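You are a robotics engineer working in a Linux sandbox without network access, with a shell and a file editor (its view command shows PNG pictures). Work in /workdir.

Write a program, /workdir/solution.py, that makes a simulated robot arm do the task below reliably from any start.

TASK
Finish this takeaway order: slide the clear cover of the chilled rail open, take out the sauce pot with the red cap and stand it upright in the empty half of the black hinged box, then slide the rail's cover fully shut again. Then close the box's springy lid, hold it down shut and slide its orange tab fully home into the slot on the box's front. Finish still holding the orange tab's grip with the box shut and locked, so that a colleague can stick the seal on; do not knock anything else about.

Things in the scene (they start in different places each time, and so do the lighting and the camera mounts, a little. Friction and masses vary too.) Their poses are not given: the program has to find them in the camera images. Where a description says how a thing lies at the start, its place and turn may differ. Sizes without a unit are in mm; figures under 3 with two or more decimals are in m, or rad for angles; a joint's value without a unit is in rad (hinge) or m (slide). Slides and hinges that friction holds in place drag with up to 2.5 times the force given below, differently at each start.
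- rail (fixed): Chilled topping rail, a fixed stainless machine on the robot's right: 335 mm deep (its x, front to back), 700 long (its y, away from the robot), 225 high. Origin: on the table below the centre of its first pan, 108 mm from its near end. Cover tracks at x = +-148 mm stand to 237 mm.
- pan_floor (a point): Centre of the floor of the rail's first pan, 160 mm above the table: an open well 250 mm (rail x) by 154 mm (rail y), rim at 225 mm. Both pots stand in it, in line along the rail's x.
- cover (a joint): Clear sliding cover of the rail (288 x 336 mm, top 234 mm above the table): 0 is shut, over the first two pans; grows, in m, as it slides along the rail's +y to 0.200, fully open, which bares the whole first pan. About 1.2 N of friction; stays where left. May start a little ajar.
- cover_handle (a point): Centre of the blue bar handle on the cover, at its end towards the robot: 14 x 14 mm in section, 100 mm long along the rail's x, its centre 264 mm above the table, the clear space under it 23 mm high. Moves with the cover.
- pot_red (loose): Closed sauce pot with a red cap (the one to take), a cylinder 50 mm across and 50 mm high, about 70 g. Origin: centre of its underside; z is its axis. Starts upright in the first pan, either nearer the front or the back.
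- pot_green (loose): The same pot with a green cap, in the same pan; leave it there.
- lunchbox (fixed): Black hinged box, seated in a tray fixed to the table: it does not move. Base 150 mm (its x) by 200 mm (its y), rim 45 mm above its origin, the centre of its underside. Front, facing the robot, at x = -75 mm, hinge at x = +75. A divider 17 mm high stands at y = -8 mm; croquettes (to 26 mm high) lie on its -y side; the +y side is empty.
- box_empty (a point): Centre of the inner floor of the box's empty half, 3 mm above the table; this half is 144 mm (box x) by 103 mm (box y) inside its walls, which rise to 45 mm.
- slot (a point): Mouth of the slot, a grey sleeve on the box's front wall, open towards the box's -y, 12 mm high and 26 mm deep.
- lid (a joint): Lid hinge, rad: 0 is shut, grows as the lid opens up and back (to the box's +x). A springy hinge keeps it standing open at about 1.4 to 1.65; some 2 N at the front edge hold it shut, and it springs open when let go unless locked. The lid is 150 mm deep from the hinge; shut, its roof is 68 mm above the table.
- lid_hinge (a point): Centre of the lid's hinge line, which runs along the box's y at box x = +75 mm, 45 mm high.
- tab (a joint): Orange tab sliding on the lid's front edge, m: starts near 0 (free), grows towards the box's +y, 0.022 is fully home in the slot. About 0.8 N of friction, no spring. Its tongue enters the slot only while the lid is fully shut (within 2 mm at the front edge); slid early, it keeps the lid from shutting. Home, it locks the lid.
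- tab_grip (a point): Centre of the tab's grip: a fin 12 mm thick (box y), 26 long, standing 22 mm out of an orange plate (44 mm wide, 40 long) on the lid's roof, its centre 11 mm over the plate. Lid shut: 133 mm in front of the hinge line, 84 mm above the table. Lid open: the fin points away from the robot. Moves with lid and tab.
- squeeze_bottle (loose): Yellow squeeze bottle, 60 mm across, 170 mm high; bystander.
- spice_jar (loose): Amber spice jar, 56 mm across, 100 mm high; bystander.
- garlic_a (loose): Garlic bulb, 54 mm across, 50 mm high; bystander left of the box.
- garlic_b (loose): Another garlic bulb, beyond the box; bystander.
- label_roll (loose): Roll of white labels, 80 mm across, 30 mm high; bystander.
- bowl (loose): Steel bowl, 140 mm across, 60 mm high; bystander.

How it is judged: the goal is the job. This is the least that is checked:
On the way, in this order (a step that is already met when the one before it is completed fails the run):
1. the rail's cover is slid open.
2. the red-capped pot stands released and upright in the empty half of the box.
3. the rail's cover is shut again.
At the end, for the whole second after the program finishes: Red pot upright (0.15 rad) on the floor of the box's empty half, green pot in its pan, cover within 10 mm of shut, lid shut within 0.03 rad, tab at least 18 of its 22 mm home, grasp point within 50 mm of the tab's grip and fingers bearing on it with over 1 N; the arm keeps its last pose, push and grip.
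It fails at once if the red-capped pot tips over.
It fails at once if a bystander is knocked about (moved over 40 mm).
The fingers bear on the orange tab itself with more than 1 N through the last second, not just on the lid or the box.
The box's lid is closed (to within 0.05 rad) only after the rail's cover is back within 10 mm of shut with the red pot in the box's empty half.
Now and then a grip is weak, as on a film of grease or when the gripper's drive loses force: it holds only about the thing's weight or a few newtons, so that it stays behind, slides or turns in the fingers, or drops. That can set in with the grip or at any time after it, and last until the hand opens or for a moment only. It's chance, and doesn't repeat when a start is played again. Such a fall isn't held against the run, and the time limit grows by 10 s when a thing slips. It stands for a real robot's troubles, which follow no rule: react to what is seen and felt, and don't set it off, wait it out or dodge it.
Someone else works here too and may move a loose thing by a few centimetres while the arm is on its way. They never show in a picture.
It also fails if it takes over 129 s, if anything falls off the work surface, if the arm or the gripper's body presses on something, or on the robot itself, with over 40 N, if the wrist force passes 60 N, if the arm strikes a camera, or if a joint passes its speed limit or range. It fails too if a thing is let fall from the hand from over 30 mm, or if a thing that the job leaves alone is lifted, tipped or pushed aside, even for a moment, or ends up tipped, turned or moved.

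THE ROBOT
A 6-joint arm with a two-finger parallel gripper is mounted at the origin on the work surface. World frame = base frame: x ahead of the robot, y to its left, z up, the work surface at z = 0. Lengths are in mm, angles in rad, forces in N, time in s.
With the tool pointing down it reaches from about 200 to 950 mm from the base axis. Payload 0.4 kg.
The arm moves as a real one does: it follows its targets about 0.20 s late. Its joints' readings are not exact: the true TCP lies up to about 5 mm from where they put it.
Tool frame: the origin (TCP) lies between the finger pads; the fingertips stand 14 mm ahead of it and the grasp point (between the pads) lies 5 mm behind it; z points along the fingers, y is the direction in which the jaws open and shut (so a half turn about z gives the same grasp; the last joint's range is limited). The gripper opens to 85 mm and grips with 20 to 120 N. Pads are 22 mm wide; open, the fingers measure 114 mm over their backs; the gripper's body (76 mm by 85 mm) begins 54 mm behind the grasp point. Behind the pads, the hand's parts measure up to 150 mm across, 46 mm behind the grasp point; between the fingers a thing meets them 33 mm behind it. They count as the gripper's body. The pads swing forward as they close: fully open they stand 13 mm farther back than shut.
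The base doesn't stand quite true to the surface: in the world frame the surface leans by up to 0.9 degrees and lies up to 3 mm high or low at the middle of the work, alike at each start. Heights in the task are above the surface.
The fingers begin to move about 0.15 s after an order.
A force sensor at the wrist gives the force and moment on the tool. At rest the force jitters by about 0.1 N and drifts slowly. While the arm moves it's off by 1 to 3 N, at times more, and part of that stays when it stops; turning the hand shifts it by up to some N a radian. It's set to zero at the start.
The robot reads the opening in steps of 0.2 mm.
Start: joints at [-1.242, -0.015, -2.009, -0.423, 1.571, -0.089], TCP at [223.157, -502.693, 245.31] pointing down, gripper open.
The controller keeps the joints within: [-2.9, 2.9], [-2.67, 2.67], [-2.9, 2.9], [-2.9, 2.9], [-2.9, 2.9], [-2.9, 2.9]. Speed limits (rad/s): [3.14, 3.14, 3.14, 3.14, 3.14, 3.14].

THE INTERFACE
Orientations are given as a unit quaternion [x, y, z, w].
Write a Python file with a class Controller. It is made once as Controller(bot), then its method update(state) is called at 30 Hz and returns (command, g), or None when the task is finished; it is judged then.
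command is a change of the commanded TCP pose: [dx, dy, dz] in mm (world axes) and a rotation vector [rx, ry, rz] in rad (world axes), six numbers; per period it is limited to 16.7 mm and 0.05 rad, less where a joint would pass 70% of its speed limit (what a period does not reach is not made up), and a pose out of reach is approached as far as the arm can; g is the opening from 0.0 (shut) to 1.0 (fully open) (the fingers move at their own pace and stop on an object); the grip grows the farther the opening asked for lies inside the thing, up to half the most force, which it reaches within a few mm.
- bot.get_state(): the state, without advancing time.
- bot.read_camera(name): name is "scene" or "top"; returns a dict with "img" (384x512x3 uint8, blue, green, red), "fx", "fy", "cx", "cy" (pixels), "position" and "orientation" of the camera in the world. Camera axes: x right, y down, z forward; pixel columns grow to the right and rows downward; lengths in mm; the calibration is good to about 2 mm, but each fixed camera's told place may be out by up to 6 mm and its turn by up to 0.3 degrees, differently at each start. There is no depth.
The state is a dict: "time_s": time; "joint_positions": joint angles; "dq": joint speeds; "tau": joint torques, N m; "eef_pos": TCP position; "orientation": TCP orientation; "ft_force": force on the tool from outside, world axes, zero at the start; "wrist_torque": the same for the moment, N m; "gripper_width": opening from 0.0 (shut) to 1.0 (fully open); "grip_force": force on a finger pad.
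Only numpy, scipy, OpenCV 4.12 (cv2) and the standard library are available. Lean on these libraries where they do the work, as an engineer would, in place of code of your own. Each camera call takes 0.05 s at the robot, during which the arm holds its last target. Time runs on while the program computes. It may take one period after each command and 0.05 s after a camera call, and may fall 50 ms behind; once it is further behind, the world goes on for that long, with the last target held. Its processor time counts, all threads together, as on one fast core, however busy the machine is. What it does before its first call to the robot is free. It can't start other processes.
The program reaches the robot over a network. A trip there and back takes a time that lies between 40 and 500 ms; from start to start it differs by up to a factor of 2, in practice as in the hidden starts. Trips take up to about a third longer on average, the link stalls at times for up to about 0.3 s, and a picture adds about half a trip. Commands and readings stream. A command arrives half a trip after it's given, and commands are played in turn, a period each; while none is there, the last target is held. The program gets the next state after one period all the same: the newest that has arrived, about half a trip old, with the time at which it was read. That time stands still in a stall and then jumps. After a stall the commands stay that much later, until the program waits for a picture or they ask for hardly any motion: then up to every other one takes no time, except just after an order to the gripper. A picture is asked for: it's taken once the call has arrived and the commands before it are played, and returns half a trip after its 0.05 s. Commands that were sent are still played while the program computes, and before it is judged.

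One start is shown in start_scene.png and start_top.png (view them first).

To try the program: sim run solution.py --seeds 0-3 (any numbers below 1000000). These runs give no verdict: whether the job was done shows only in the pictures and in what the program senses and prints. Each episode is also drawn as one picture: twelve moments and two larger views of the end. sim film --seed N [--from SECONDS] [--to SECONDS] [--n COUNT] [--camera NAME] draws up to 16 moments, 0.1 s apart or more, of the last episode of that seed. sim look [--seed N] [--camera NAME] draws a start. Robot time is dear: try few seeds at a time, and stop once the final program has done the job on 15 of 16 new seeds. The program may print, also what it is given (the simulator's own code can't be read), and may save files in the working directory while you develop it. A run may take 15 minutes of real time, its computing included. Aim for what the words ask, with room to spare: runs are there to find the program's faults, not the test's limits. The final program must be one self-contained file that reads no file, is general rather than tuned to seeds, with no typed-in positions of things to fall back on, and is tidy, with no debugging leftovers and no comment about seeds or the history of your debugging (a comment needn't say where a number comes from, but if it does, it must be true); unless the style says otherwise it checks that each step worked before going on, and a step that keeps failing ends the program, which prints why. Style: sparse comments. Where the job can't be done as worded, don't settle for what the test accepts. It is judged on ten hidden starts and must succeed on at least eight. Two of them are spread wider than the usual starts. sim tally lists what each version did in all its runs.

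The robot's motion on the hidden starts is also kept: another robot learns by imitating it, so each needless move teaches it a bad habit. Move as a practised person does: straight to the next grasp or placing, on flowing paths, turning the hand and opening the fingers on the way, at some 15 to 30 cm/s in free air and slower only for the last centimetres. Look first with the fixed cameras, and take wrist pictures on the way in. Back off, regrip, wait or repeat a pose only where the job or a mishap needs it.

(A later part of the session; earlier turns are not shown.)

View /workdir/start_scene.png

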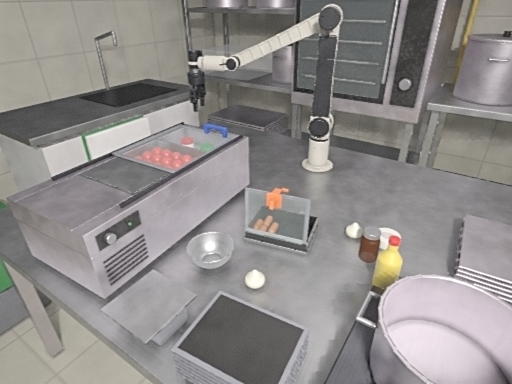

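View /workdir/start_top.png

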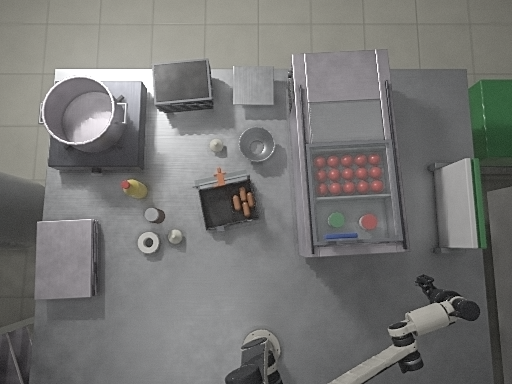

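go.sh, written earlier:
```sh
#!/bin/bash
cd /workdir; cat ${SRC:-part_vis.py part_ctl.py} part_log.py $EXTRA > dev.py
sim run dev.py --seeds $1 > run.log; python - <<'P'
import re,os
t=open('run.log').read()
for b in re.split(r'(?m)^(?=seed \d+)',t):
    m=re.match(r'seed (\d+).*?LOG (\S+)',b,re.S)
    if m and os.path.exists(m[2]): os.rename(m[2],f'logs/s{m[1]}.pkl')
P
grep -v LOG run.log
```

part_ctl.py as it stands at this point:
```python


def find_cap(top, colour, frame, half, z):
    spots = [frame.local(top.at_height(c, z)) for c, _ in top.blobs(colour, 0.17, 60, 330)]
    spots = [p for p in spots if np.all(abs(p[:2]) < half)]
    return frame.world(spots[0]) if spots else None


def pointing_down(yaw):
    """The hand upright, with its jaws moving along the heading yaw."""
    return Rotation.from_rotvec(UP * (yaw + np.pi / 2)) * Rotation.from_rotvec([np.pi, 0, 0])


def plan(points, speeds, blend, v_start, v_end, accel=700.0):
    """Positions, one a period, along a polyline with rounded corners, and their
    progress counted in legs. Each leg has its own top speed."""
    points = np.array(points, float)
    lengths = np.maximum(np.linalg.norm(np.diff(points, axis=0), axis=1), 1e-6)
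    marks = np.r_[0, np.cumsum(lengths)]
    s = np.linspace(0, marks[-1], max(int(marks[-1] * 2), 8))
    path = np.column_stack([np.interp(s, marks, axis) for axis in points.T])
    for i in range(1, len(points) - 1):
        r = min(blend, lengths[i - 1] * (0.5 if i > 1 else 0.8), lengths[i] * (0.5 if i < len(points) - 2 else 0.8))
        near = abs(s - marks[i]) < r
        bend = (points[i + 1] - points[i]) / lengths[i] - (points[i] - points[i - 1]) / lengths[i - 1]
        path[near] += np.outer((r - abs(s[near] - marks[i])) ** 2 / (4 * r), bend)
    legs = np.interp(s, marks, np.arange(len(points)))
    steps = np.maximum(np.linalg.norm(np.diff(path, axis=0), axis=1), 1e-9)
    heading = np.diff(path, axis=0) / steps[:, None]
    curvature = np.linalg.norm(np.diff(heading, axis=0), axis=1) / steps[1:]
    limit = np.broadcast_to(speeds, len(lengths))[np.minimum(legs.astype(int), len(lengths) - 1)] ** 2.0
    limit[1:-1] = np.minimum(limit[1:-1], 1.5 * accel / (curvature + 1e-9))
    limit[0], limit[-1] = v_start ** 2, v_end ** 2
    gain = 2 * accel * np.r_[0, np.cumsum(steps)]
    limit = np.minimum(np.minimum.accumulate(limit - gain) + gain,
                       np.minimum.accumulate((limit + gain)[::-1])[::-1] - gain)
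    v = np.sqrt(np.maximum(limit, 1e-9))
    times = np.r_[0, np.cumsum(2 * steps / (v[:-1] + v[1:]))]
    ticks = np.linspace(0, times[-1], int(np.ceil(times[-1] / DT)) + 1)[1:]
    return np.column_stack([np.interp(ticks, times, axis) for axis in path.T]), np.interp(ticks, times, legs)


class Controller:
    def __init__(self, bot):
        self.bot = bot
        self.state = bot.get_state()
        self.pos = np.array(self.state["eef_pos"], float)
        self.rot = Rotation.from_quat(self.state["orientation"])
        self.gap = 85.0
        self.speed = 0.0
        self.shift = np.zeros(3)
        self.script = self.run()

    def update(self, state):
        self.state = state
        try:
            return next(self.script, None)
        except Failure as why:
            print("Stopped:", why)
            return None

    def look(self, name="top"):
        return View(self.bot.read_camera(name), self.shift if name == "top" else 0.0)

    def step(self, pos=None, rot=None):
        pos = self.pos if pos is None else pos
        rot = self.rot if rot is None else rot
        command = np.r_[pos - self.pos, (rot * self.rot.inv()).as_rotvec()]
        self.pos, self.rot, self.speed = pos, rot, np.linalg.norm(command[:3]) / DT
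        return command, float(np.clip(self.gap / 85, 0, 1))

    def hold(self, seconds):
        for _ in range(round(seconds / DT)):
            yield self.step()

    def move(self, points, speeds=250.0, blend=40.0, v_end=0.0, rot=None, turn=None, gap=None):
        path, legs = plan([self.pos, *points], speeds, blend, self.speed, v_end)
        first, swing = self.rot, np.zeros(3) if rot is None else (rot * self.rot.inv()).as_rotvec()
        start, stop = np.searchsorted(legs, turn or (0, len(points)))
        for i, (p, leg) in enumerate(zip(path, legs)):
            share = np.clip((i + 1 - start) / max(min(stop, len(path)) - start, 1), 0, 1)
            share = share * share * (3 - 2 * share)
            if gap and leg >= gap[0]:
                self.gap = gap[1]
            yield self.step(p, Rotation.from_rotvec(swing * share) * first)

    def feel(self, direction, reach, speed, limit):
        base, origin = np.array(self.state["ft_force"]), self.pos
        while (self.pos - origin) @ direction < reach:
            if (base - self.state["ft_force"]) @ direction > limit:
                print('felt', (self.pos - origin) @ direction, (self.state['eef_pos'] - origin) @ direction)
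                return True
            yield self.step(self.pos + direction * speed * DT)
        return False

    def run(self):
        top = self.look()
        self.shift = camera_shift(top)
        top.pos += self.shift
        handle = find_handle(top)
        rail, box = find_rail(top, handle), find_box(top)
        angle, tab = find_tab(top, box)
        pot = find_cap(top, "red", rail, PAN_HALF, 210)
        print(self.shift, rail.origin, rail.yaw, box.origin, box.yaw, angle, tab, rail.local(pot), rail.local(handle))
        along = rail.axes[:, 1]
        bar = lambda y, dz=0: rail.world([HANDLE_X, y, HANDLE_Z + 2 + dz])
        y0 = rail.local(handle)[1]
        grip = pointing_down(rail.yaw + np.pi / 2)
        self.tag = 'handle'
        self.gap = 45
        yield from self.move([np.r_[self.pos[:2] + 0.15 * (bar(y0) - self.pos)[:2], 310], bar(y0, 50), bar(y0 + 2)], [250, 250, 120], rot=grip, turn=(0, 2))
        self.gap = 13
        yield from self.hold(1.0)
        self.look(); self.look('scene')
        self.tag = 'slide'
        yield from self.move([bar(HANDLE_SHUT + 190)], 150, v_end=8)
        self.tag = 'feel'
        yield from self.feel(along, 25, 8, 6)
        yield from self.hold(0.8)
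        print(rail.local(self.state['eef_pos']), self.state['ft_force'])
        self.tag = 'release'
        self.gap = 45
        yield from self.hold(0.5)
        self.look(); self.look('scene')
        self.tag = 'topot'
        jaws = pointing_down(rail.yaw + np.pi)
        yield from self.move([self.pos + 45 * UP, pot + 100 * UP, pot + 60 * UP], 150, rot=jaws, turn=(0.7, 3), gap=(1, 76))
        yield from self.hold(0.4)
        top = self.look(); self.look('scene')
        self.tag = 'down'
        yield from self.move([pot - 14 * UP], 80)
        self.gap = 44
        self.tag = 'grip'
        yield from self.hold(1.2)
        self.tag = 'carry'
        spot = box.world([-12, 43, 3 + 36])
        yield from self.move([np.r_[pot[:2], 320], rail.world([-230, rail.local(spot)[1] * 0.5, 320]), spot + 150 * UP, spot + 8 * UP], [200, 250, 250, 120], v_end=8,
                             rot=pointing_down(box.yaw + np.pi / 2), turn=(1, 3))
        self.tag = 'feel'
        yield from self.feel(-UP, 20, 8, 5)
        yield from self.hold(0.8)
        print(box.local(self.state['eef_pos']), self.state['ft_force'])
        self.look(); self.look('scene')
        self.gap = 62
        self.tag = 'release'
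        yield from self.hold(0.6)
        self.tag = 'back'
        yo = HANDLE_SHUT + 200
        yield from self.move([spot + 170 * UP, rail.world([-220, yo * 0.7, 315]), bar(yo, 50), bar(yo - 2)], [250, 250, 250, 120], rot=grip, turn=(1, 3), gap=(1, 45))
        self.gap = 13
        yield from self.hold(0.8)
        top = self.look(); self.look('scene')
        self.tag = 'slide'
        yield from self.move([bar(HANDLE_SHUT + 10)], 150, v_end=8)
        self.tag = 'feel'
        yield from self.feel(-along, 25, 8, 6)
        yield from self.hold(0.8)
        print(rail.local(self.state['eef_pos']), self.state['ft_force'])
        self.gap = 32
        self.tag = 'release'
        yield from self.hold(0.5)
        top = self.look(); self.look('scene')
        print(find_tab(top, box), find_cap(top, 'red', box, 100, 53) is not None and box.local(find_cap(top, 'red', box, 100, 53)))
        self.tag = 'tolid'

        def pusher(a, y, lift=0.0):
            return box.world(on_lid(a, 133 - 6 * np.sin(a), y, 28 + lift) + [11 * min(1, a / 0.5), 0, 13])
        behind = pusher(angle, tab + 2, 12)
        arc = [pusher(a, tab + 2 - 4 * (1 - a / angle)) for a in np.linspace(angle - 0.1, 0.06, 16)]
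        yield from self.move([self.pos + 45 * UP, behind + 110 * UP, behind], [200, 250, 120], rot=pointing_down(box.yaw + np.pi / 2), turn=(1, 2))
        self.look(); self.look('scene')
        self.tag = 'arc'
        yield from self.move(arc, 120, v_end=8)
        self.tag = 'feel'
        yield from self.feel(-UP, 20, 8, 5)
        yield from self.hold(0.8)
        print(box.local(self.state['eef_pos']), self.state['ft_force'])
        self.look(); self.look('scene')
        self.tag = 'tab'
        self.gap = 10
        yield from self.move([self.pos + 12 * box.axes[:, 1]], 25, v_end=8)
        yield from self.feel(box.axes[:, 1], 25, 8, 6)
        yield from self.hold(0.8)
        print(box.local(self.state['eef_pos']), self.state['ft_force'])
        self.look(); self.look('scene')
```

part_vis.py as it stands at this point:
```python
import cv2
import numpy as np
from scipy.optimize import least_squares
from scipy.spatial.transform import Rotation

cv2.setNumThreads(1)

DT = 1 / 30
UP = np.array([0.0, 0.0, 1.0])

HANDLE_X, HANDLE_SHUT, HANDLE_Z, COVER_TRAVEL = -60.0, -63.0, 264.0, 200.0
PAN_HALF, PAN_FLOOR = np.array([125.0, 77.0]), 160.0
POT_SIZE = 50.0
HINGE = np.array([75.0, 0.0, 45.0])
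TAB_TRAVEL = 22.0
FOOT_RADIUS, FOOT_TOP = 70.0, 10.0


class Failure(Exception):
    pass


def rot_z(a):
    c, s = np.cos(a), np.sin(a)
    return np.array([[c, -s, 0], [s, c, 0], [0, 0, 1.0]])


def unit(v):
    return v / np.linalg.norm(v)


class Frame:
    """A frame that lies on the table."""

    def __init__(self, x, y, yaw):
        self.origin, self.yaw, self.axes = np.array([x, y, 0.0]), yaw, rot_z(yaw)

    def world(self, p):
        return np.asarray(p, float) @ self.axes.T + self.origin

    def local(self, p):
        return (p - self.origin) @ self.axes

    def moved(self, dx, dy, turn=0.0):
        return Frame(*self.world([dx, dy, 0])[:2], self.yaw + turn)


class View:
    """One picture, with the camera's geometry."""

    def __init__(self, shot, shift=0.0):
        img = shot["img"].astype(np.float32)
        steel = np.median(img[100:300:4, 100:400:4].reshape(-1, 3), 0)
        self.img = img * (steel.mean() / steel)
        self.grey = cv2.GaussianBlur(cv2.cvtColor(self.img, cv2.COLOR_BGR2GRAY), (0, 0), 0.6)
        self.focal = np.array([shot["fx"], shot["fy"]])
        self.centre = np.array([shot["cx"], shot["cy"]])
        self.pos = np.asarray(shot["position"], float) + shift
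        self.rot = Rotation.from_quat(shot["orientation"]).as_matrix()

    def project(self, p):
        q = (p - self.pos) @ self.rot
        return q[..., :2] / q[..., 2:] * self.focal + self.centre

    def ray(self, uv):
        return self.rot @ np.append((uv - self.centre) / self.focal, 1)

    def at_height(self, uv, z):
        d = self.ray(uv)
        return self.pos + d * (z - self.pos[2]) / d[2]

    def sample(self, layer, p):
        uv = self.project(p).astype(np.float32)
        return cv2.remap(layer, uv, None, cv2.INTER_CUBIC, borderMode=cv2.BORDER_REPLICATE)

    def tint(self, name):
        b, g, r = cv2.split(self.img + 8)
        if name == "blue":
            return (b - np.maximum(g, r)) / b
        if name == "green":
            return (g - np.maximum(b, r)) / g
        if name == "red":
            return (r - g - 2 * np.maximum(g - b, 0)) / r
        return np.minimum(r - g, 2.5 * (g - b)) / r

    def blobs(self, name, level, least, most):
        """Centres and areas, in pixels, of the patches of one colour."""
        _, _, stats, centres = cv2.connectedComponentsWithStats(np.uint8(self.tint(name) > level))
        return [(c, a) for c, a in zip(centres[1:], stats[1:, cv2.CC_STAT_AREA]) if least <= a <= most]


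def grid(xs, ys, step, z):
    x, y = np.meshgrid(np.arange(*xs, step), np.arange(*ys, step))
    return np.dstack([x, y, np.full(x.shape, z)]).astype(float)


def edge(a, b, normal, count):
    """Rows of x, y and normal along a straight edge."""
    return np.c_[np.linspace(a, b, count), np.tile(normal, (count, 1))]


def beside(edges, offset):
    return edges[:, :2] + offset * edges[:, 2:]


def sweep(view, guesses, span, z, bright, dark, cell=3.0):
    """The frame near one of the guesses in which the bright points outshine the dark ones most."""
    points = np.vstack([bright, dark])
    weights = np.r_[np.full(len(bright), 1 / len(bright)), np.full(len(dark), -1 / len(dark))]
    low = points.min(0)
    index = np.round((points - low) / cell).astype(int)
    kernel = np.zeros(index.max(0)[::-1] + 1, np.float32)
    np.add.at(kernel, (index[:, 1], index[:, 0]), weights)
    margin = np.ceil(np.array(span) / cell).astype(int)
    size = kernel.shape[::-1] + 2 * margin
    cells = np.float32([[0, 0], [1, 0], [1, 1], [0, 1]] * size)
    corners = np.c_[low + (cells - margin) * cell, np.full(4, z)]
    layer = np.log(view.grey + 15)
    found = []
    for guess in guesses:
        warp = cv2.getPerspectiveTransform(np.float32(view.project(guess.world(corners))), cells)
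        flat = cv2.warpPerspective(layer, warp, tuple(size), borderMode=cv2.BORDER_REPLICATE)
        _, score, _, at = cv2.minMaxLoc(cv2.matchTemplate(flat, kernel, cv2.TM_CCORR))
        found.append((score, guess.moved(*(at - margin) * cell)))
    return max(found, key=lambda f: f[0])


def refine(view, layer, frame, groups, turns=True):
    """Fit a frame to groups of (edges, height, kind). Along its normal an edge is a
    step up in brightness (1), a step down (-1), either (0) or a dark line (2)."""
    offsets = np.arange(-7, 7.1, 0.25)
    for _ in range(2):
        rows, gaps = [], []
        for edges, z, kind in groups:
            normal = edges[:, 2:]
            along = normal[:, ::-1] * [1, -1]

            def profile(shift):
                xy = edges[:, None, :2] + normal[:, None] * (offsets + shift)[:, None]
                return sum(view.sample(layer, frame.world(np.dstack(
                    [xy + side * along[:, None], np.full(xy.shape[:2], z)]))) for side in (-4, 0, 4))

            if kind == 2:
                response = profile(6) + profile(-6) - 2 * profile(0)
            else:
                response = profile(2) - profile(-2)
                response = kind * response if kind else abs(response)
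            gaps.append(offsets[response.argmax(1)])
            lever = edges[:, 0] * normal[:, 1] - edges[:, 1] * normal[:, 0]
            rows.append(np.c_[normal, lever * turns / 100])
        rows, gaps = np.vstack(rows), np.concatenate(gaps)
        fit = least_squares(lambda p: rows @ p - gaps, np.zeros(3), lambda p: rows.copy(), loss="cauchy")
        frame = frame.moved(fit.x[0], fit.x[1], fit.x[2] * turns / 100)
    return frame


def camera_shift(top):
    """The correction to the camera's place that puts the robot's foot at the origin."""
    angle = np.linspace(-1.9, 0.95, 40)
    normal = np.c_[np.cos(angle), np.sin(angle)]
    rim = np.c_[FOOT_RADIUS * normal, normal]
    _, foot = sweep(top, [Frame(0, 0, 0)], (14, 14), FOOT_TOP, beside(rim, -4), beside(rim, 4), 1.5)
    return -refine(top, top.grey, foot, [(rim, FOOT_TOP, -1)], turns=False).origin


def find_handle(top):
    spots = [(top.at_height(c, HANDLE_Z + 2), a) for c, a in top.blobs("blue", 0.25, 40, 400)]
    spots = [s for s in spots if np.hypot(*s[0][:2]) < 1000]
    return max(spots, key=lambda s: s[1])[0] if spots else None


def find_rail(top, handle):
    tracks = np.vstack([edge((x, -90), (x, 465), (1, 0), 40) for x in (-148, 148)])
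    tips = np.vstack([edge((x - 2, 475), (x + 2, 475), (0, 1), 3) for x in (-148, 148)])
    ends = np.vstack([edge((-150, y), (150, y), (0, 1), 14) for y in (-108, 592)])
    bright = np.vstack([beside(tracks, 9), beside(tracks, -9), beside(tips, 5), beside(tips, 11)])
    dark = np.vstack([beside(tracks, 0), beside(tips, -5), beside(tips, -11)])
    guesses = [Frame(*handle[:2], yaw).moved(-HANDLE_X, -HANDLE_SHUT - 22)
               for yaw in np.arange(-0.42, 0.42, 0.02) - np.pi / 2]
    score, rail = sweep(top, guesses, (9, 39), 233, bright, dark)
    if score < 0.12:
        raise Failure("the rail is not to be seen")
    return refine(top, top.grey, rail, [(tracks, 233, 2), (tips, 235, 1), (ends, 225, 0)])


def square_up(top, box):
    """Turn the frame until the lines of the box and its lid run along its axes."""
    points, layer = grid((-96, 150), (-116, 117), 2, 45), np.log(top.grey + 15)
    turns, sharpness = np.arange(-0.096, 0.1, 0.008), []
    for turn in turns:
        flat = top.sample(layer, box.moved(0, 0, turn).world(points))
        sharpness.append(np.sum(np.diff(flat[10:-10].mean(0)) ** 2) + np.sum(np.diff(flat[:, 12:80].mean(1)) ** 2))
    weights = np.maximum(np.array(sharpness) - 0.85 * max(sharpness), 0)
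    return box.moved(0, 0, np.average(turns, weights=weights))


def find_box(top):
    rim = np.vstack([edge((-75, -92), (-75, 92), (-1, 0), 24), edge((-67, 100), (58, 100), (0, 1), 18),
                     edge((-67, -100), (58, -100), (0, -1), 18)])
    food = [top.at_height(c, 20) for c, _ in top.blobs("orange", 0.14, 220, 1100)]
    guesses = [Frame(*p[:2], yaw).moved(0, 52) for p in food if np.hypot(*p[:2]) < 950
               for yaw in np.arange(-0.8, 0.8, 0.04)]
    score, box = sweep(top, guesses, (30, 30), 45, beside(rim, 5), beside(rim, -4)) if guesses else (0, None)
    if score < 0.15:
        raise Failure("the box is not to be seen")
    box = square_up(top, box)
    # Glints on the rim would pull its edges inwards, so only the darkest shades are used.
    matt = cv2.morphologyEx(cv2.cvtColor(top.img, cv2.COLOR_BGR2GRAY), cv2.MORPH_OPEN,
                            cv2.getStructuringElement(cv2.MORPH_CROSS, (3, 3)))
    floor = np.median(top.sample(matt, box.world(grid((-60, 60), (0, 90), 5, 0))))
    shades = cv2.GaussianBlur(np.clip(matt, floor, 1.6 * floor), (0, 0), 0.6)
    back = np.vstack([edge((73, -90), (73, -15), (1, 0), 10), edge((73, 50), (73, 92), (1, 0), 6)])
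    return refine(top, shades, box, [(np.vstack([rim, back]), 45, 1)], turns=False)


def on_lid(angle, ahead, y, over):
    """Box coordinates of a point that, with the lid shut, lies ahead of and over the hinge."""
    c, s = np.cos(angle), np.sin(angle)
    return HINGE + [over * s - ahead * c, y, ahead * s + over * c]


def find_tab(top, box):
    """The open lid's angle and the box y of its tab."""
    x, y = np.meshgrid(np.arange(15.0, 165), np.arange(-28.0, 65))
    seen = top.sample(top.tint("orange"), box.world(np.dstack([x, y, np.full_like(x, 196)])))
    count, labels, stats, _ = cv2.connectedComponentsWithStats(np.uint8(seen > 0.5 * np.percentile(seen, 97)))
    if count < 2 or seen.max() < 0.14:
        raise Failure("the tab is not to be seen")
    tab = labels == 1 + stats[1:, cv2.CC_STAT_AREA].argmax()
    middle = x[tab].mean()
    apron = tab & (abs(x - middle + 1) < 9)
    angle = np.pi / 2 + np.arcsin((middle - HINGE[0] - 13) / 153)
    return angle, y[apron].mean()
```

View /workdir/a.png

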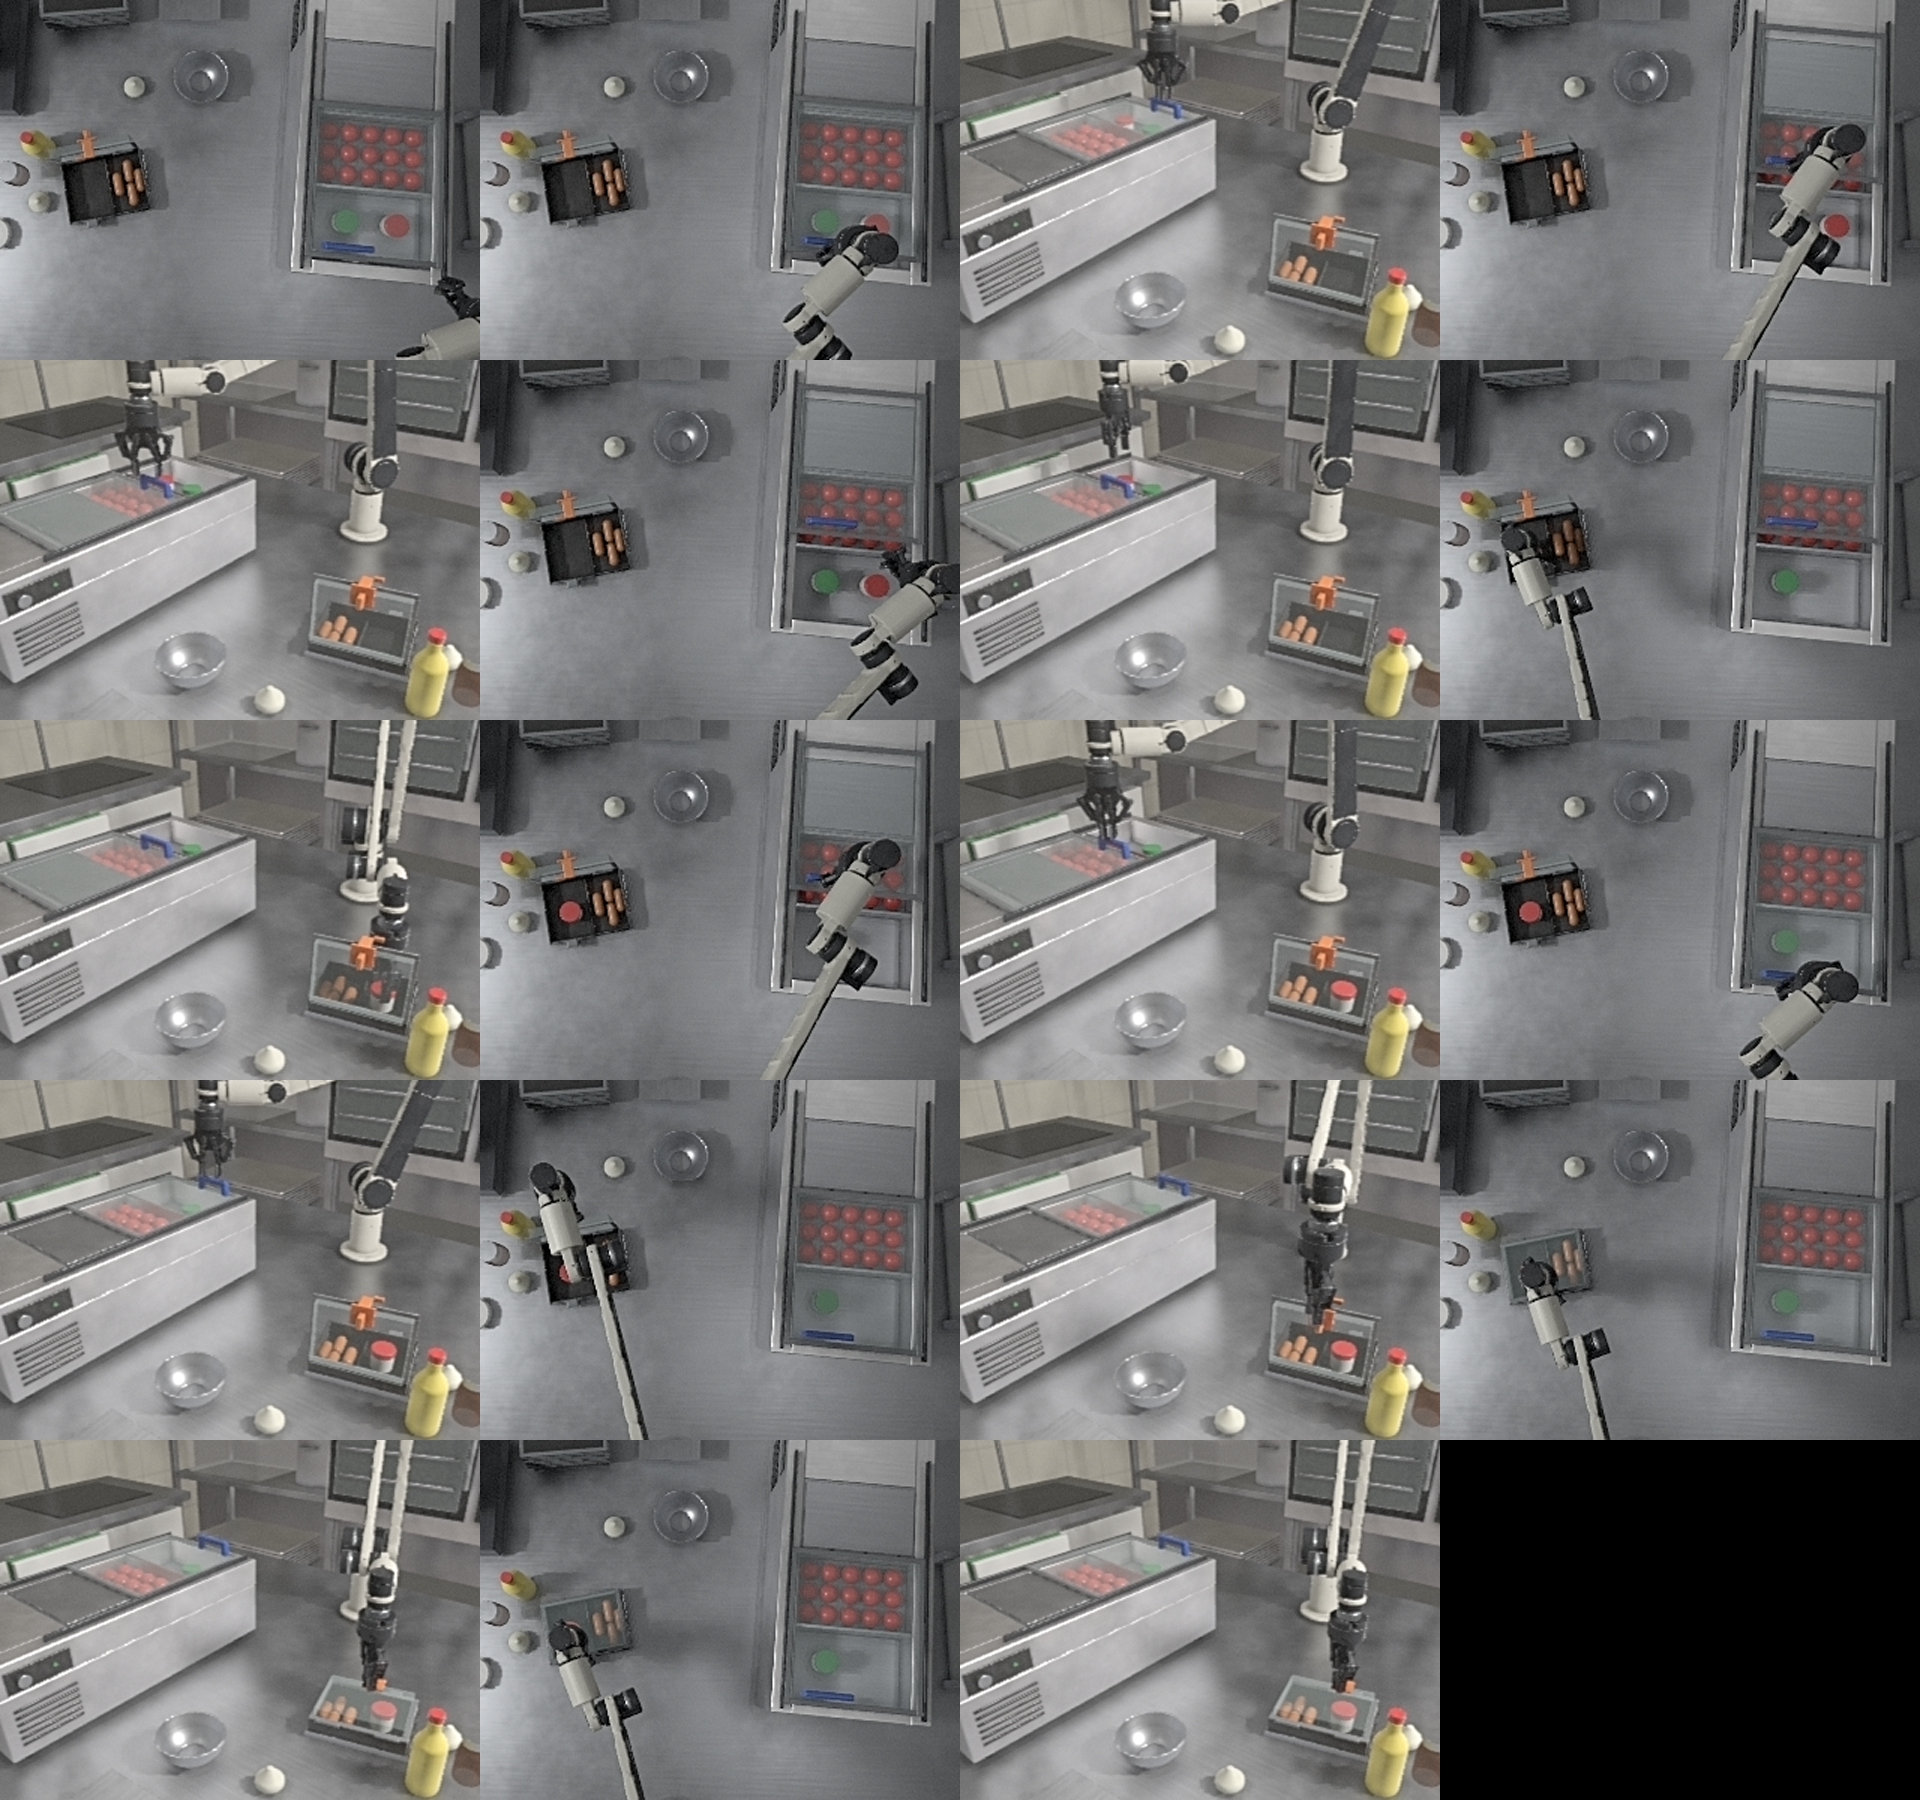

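```bash
cd /workdir; python - <<'E'
import pickle,numpy as np
from scipy.spatial.transform import Rotation as R
np.set_printoptions(precision=4,suppress=True,linewidth=200)
L,P=pickle.load(open('logs/s0.pkl','rb'))
for i in [0,5,10,12,14,78,246,288,486,545,1060]:
    s=L[i][0];M=R.from_quat(s['orientation']).as_matrix()
    print(i,s['time_s'],np.arctan2(M[1,1],M[0,1]).round(3),M[:,2],s['joint_positions'],s['eef_pos']-L[i][1])
E
```

```text
0 0.0 -2.722 [ 0.0003  0.0079 -1.    ] [-1.2405 -0.0151 -2.0122 -0.4189  1.5736 -0.0893] [-0.1065 -0.1698 -0.3906]
5 0.6083 -2.722 [ 0.0003  0.0078 -1.    ] [-1.2405 -0.0151 -2.0122 -0.4189  1.5736 -0.0892] [ -3.3568  -5.3427 -12.2877]
10 0.7667 -2.722 [ 0.0002  0.0079 -1.    ] [-1.2405 -0.0151 -2.0122 -0.419   1.5736 -0.0892] [-11.5958 -18.4892 -41.0384]
12 0.825 -2.721 [ 0.0003  0.0078 -1.    ] [-1.2405 -0.0152 -2.0122 -0.4189  1.5736 -0.0899] [-17.4296 -27.7653 -53.3451]
14 0.8917 -2.712 [ 0.0001  0.0068 -1.    ] [-1.2405 -0.0162 -2.0123 -0.4189  1.5731 -0.0993] [-24.9029 -39.458  -61.763 ]
78 3.0333 -1.104 [ 0.0285 -0.0062 -0.9996] [-0.8281 -0.2758 -2.1552 -0.3324  1.5877 -1.2948] [ 4.852  -1.6882 13.33  ]
246 11.375 0.419 [-0.0029  0.0051 -1.    ] [-0.9098  0.0339 -1.8876 -0.3449  1.5716 -2.8991] [-0.1827 -2.1144 10.9958]
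288 12.7917 0.418 [-0.0036  0.0056 -1.    ] [-0.9099  0.1132 -1.9865 -0.5224  1.5714 -2.8991] [-0.357  -2.0729  5.5286]
486 19.4 0.705 [-0.004   0.0038 -1.    ] [ 0.4208  0.3323 -2.2108 -0.9701  1.5759 -1.8547] [-0.1219 -2.054   7.088 ]
545 22.15 0.705 [-0.0004  0.006  -1.    ] [ 0.4208  0.3511 -2.2129 -0.9953  1.5764 -1.8555] [ 0.4121 -1.6815  0.4994]
1060 42.45 0.706 [-0.0051  0.0042 -1.    ] [ 0.3636  0.1191 -2.3275 -0.8725  1.5766 -1.9134] [-0.7507 -1.4389  6.5462]
```

```bash
cd /workdir; python - <<'E'
s=open('part_ctl.py').read()
plan=s[s.index('def plan('):s.index('class Controller')]
open('plan.txt','w').write(plan)
new='''

def find_cap(top, colour, frame, half, z):
    """Centre of a pot's cap within +-half of the frame's origin; it may be partly hidden."""
    reach = np.add(half, 36)
    points = grid((-reach[0], reach[0]), (-reach[1], reach[1]), 1, z)
    seen = np.clip(top.sample(top.tint(colour), frame.world(points)) / 0.3, 0, 1)
    radius = np.hypot(*np.mgrid[-35:36, -35:36])
    inner, outer = (radius > 17) & (radius < 25), (radius > 27) & (radius < 35)
    kernel = np.float32(inner / inner.sum() - outer / outer.sum())
    _, score, _, (i, j) = cv2.minMaxLoc(cv2.matchTemplate(seen, kernel, cv2.TM_CCORR))
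    print('cap', colour, round(score, 2), points[j + 35, i + 35])
    return frame.world(points[j + 35, i + 35]) if score > 0.25 else None


def pointing_down(heading):
    """The hand upright, with its jaws moving along the heading."""
    return Rotation.from_rotvec(UP * (heading - np.pi / 2)) * Rotation.from_rotvec([np.pi, 0, 0])


''' + plan + '''class Controller:
    def __init__(self, bot):
        self.bot = bot
        self.state = bot.get_state()
        self.pos = START.copy()
        jaws = -Rotation.from_quat(self.state["orientation"]).as_matrix()[:, 1]
        self.rot = pointing_down(np.arctan2(jaws[1], jaws[0]))
        self.gap = 85.0
        self.speed = 0.0
        self.shift = np.zeros(3)
        self.script = self.run()

    def update(self, state):
        self.state = state
        try:
            return next(self.script, None)
        except Failure as why:
            print("Stopped:", why)
            return None

    @property
    def tcp(self):
        return np.array(self.state["eef_pos"], float)

    @property
    def force(self):
        return np.array(self.state["ft_force"], float)

    @property
    def width(self):
        return 85 * self.state["gripper_width"]

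    def look(self, name="top"):
        return View(self.bot.read_camera(name), self.shift if name == "top" else 0.0)

    def step(self, pos=None, rot=None):
        pos = self.pos if pos is None else pos
        rot = self.rot if rot is None else rot
        command = np.r_[pos - self.pos, (rot * self.rot.inv()).as_rotvec()]
        self.pos, self.rot, self.speed = pos, rot, np.linalg.norm(command[:3]) / DT
        return command, float(np.clip(self.gap / 85, 0, 1))

    def hold(self, seconds, until=None):
        for _ in range(round(seconds / DT)):
            if until and until():
                return True
            yield self.step()
        return False

    def move(self, points, speeds=250.0, blend=40.0, v_end=0.0, rot=None, turn=None, gap=None):
        first, swing = self.rot, np.zeros(3) if rot is None else (rot * self.rot.inv()).as_rotvec()
        turn = turn or (0, len(points))
        speeds = np.array(np.broadcast_to(speeds, len(points)), float)
        while True:
            path, legs = plan([self.pos, *points], speeds, blend, self.speed, v_end)
            start, stop = np.searchsorted(legs, turn)
            ramp = np.arange(1, stop - start + 1)
            rates = np.minimum(np.minimum(ramp, ramp[::-1]), 8)
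            if len(rates) and np.linalg.norm(swing) * rates.max() / rates.sum() < 0.047:
                break
            speeds[int(turn[0]):int(np.ceil(turn[1]))] *= 0.9
        shares = np.r_[np.zeros(start), np.cumsum(rates) / rates.sum(), np.ones(len(path) - stop)]
        for p, leg, share in zip(path, legs, shares):
            if gap and leg >= gap[0]:
                self.gap = gap[1]
            yield self.step(p, Rotation.from_rotvec(swing * share) * first)

    def feel(self, direction, reach, limit, keep=0.0, speed=10.0):
        """Creep on until something resists, and stay there, pressing keep mm into it."""
        origin, pushes = self.pos, []
        for i in range(round((reach / speed + 0.8) / DT)):
            pushes.append(-self.force @ direction)
            if pushes[-1] - np.median(pushes[-45:][:20]) > limit:
                over = max((self.pos - self.tcp) @ direction, 0)
                print('felt', round((self.tcp - origin) @ direction, 1), round(over, 1))
                yield self.step(self.pos + direction * (keep - over))
                self.speed = 0.0
                return True
            yield self.step(self.pos + direction * speed * DT * (i * speed * DT < reach))
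        return False

    def run(self):
        top = self.look()
        self.shift = camera_shift(top)
        top.pos += self.shift
        handle = find_handle(top)
        rail, box = find_rail(top, handle), find_box(top)
        angle, tab = find_tab(top, box)
        pot = find_cap(top, "red", rail, (105, 55), 210)
        print(self.shift, rail.origin, rail.yaw, box.origin, box.yaw, angle, tab, rail.local(handle))
        along = rail.axes[:, 1]
        bar = lambda y, dz=0: rail.world([HANDLE_X, y, HANDLE_Z + 2 + dz])
        y0 = rail.local(handle)[1]
        grip = pointing_down(rail.yaw + np.pi / 2)
        self.tag = 'handle'
        self.gap = 45
        yield from self.move([np.r_[self.pos[:2] + 0.15 * (bar(y0) - self.pos)[:2], 310], bar(y0, 55), bar(y0 + 2)], [250, 250, 120], rot=grip, turn=(0, 2))
        self.gap = 11
        yield from self.hold(0.4)
        self.tag = 'slide'
        yield from self.move([bar(HANDLE_SHUT + 192)], 170, v_end=10)
        self.tag = 'feel'
        yield from self.feel(along, 20, 7, -1)
        print('open', rail.local(self.tcp), self.force, self.width)
        yo = rail.local(self.tcp)[1]
        self.tag = 'release'
        self.gap = 45
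        yield from self.hold(0.2)
        self.tag = 'topot'
        yield from self.move([self.pos + 45 * UP, pot + 100 * UP, pot + 65 * UP], 220, gap=(1, 74))
        top = self.look(); self.look('scene')
        pot = find_cap(top, "red", rail, (105, 55), 210)
        print('handle', rail.local(find_handle(top)))
        self.tag = 'down'
        yield from self.move([pot - 16 * UP], 100)
        self.gap = 38
        self.tag = 'grip'
        yield from self.hold(1.0)
        print('grip', rail.local(self.tcp), self.force, self.width)
        self.tag = 'carry'
        spot = box.world([-22, 41, 3 + 34])
        yield from self.move([np.r_[pot[:2], 310], rail.world([-200, rail.local(spot)[1] * 0.3, 305]), box.world([-35, 35, 225]), spot + 7 * UP], [200, 280, 280, 150], v_end=10, blend=60,
                             rot=pointing_down(box.yaw + np.pi / 2), turn=(1, 3))
        self.tag = 'feel'
        yield from self.feel(-UP, 20, 4, -0.5)
        print('set', box.local(self.tcp), self.force)
        self.gap = 61
        self.tag = 'release'
        yield from self.hold(0.3)
        self.tag = 'back'
        yield from self.move([box.world([-30, 41, 235]), bar(yo, 60), bar(yo - 2)], [250, 280, 120], blend=55, rot=grip, turn=(1, 2), gap=(1, 45))
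        self.gap = 11
        yield from self.hold(0.1)
        top = self.look()
        find_cap(top, "red", box, (55, 80), 53)
        self.tag = 'slide'
        yield from self.move([bar(yo - 194)], 170, v_end=10)
        self.tag = 'feel'
        yield from self.feel(-along, 20, 7, -1)
        print('shut', rail.local(self.tcp), self.force)
        self.gap = 32
        self.tag = 'release'
        yield from self.hold(0.2)
        self.tag = 'tolid'

        def pusher(a, y, lift=0.0):
            return box.world(on_lid(a, 141 - 7 * np.sin(a), y, 28 + lift) + [11, 0, 12.5])
        behind = pusher(angle, tab + 1, 12)
        arc = [pusher(a, tab + 1 - 4 * (1 - a / angle)) for a in np.linspace(angle - 0.15, 0.05, 16)]
        yield from self.move([self.pos + 45 * UP, behind + 85 * UP, behind], [200, 280, 100], rot=pointing_down(box.yaw + np.pi / 2), turn=(1, 2))
        self.look('scene')
        self.tag = 'arc'
        yield from self.move(arc, 130, v_end=10)
        self.tag = 'feel'
        yield from self.feel(-UP, 20, 5, -0.5)
        print('lid', box.local(self.tcp), self.force)
        self.tag = 'tab'
        self.gap = 8
        yield from self.move([self.pos + 16 * box.axes[:, 1]], 30, v_end=10)
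        yield from self.feel(box.axes[:, 1], 20, 6)
        yield from self.hold(0.8)
        print('tab', box.local(self.tcp), self.force, self.width)
        self.look(); self.look('scene')
'''
open('part_ctl.py','w').write(new)
s=open('part_vis.py').read()
s=s.replace('HANDLE_X, HANDLE_SHUT, HANDLE_Z, COVER_TRAVEL = -60.0','START = np.array([223.157, -502.693, 245.31])\n\nHANDLE_X, HANDLE_SHUT, HANDLE_Z, COVER_TRAVEL = -62.0')
open('part_vis.py','w').write(s)
E
./go.sh 0-3
```

```text
seed 0: ran (36.44 s, 0.2 s of it while the program computed)
  peaks (forces smoothed over 0.04 s; joint_speed as a share of its limit): {'wrist_N': 45.31, 'joint_speed': 0.37}
  printed:
    cap red 0.74 [ 55.   8. 210.]
    [ 0.82 -3.3  -0.  ] [ 390.2  -369.09    0.  ] -1.6530998804371642 [491.6  227.93   0.  ] 0.20391997886094437 1.461739117014992 6.256410256410256 [-64.18 -49.15 266.  ]
    felt 6.0 4.6
    open [-62.86 135.1  269.08] [-12.33   9.63  15.95] 12.266276346604213
    cap red 0.71 [ 55.   8. 210.]
    handle [-61.84 133.17 266.  ]
    grip [ 55.82   8.46 195.54] [0.62 0.45 5.24] 47.97822014051521
    felt 5.8 5.8
    set [-21.33  41.24  38.15] [-4.64 -1.67  6.23]
    cap red 0.44 [-28.  24.  53.]
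    felt 5.9 5.1
    shut [-60.57 -64.86 265.18] [ 13.07 -15.53  -8.96]
    felt 12.8 7.2
    lid [-53.09   4.43  79.62] [-10.66  -5.2   10.11]
    felt 12.2 7.8
    tab [-52.08  31.03  80.58] [-12.85  -7.28  14.13] 10.558313817330209
seed 1: ran (35.68 s, 0.28 s of it while the program computed)
  peaks (forces smoothed over 0.04 s; joint_speed as a share of its limit): {'wrist_N': 35.63, 'joint_speed': 0.32}
  printed:
    cap red 0.75 [ 55. -12. 210.]
    [ 1.2  -8.26 -0.  ] [ 479.98 -345.72    0.  ] -1.5044585562327106 [587.22 169.29   0.  ] -0.21924812033697302 1.4005989205896325 3.0732758620689653 [-62.43 -52.89 266.  ]
    felt 9.6 3.7
    open [-63.61 138.68 269.26] [-12.72   7.7   15.08] 12.421545667447305
    cap red 0.59 [ 55. -12. 210.]
    handle [-63.76 132.63 266.  ]
    grip [ 55.42 -11.62 194.78] [ 0.02 -0.24  2.17] 49.06510538641685
    felt 13.2 5.8
    set [-21.19  41.68  30.8 ] [-1.94  0.24  9.58]
    cap red 0.43 [-28.  31.  53.]
    felt 5.9 4.1
    shut [-60.44 -61.23 265.19] [ 11.91 -11.64  -6.14]
    felt 11.3 5.7
    lid [-53.24   0.77  81.05] [-7.    2.24  8.71]
    felt 13.2 6.8
    tab [-52.    28.94  82.03] [-9.17 -0.71 13.76] 10.558313817330209
seed 2: ran (36.45 s, 0.26 s of it while the program computed)
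  peaks (forces smoothed over 0.04 s; joint_speed as a share of its limit): {'wrist_N': 47.75, 'joint_speed': 0.31}
  printed:
    cap red 0.72 [ 51.   1. 210.]
    [-2.38 -3.45 -0.  ] [ 499.83 -264.48    0.  ] -1.637824277291622 [545.03 156.36   0.  ] 0.2703271454703043 1.4963547102640269 5.3795761078998074 [-59.   -45.72 266.  ]
    felt 5.3 5.7
    open [-62.78 134.33 268.96] [-13.03   4.91  14.32] 12.421545667447305
    cap red 0.74 [ 48.   3. 210.]
    handle [-63.89 132.65 266.  ]
    grip [ 48.56   3.47 195.18] [-0.44 -0.01  2.81] 47.97822014051521
    felt 6.5 6.5
    set [-21.28  40.98  37.48] [-2.05  0.68  5.42]
    cap red 0.46 [-28.  27.  53.]
    felt 6.0 6.3
    shut [-60.99 -65.74 265.19] [ 15.23 -10.78  -7.96]
    felt 11.7 6.3
    lid [-53.16   2.21  80.82] [-6.97 -0.96  6.88]
    felt 12.2 7.8
    tab [-51.93  30.15  82.08] [ 4.17 -0.96  2.67] 10.558313817330209
seed 3: ran (38.23 s, 0.23 s of it while the program computed)
  peaks (forces smoothed over 0.04 s; joint_speed as a share of its limit): {'wrist_N': 45.5, 'joint_speed': 0.38}
  printed:
    cap red 0.72 [ 58. -12. 210.]
    [ 1.66  3.44 -0.  ] [ 465.34 -415.29    0.  ] -1.555191240037234 [490.26 249.49   0.  ] -0.1344063980991466 1.5628850615320187 5.269776876267748 [-58.27 -46.94 266.  ]
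    felt 5.7 6.6
    open [-61.82 134.71 268.97] [-12.18   7.85  13.47] 12.421545667447305
    cap red 0.69 [ 59. -12. 210.]
    handle [-61.87 133.48 266.  ]
    grip [ 59.74 -11.71 195.44] [-0.69  0.23  2.69] 47.97822014051521
    felt 6.7 8.3
    set [-21.55  41.35  37.3 ] [-2.25 -0.84  4.46]
    cap red 0.47 [-22.  29.  53.]
    felt 6.0 6.7
    shut [-62.05 -65.27 265.26] [ 11.6  -10.01  -7.98]
    felt 12.7 6.3
    lid [-53.05   2.76  79.65] [-8.63 -0.53  9.52]
    felt 9.4 9.0
    tab [-53.03  27.72  80.25] [-14.38  -5.32  17.63] 10.558313817330209
seed 0 drawn, picture: /workdir/pics/film_25_0.png
seed 1 drawn, picture: /workdir/pics/film_25_1.png
seed 2 drawn, picture: /workdir/pics/film_25_2.png
seed 3 drawn, picture: /workdir/pics/film_25_3.png
4 run
```

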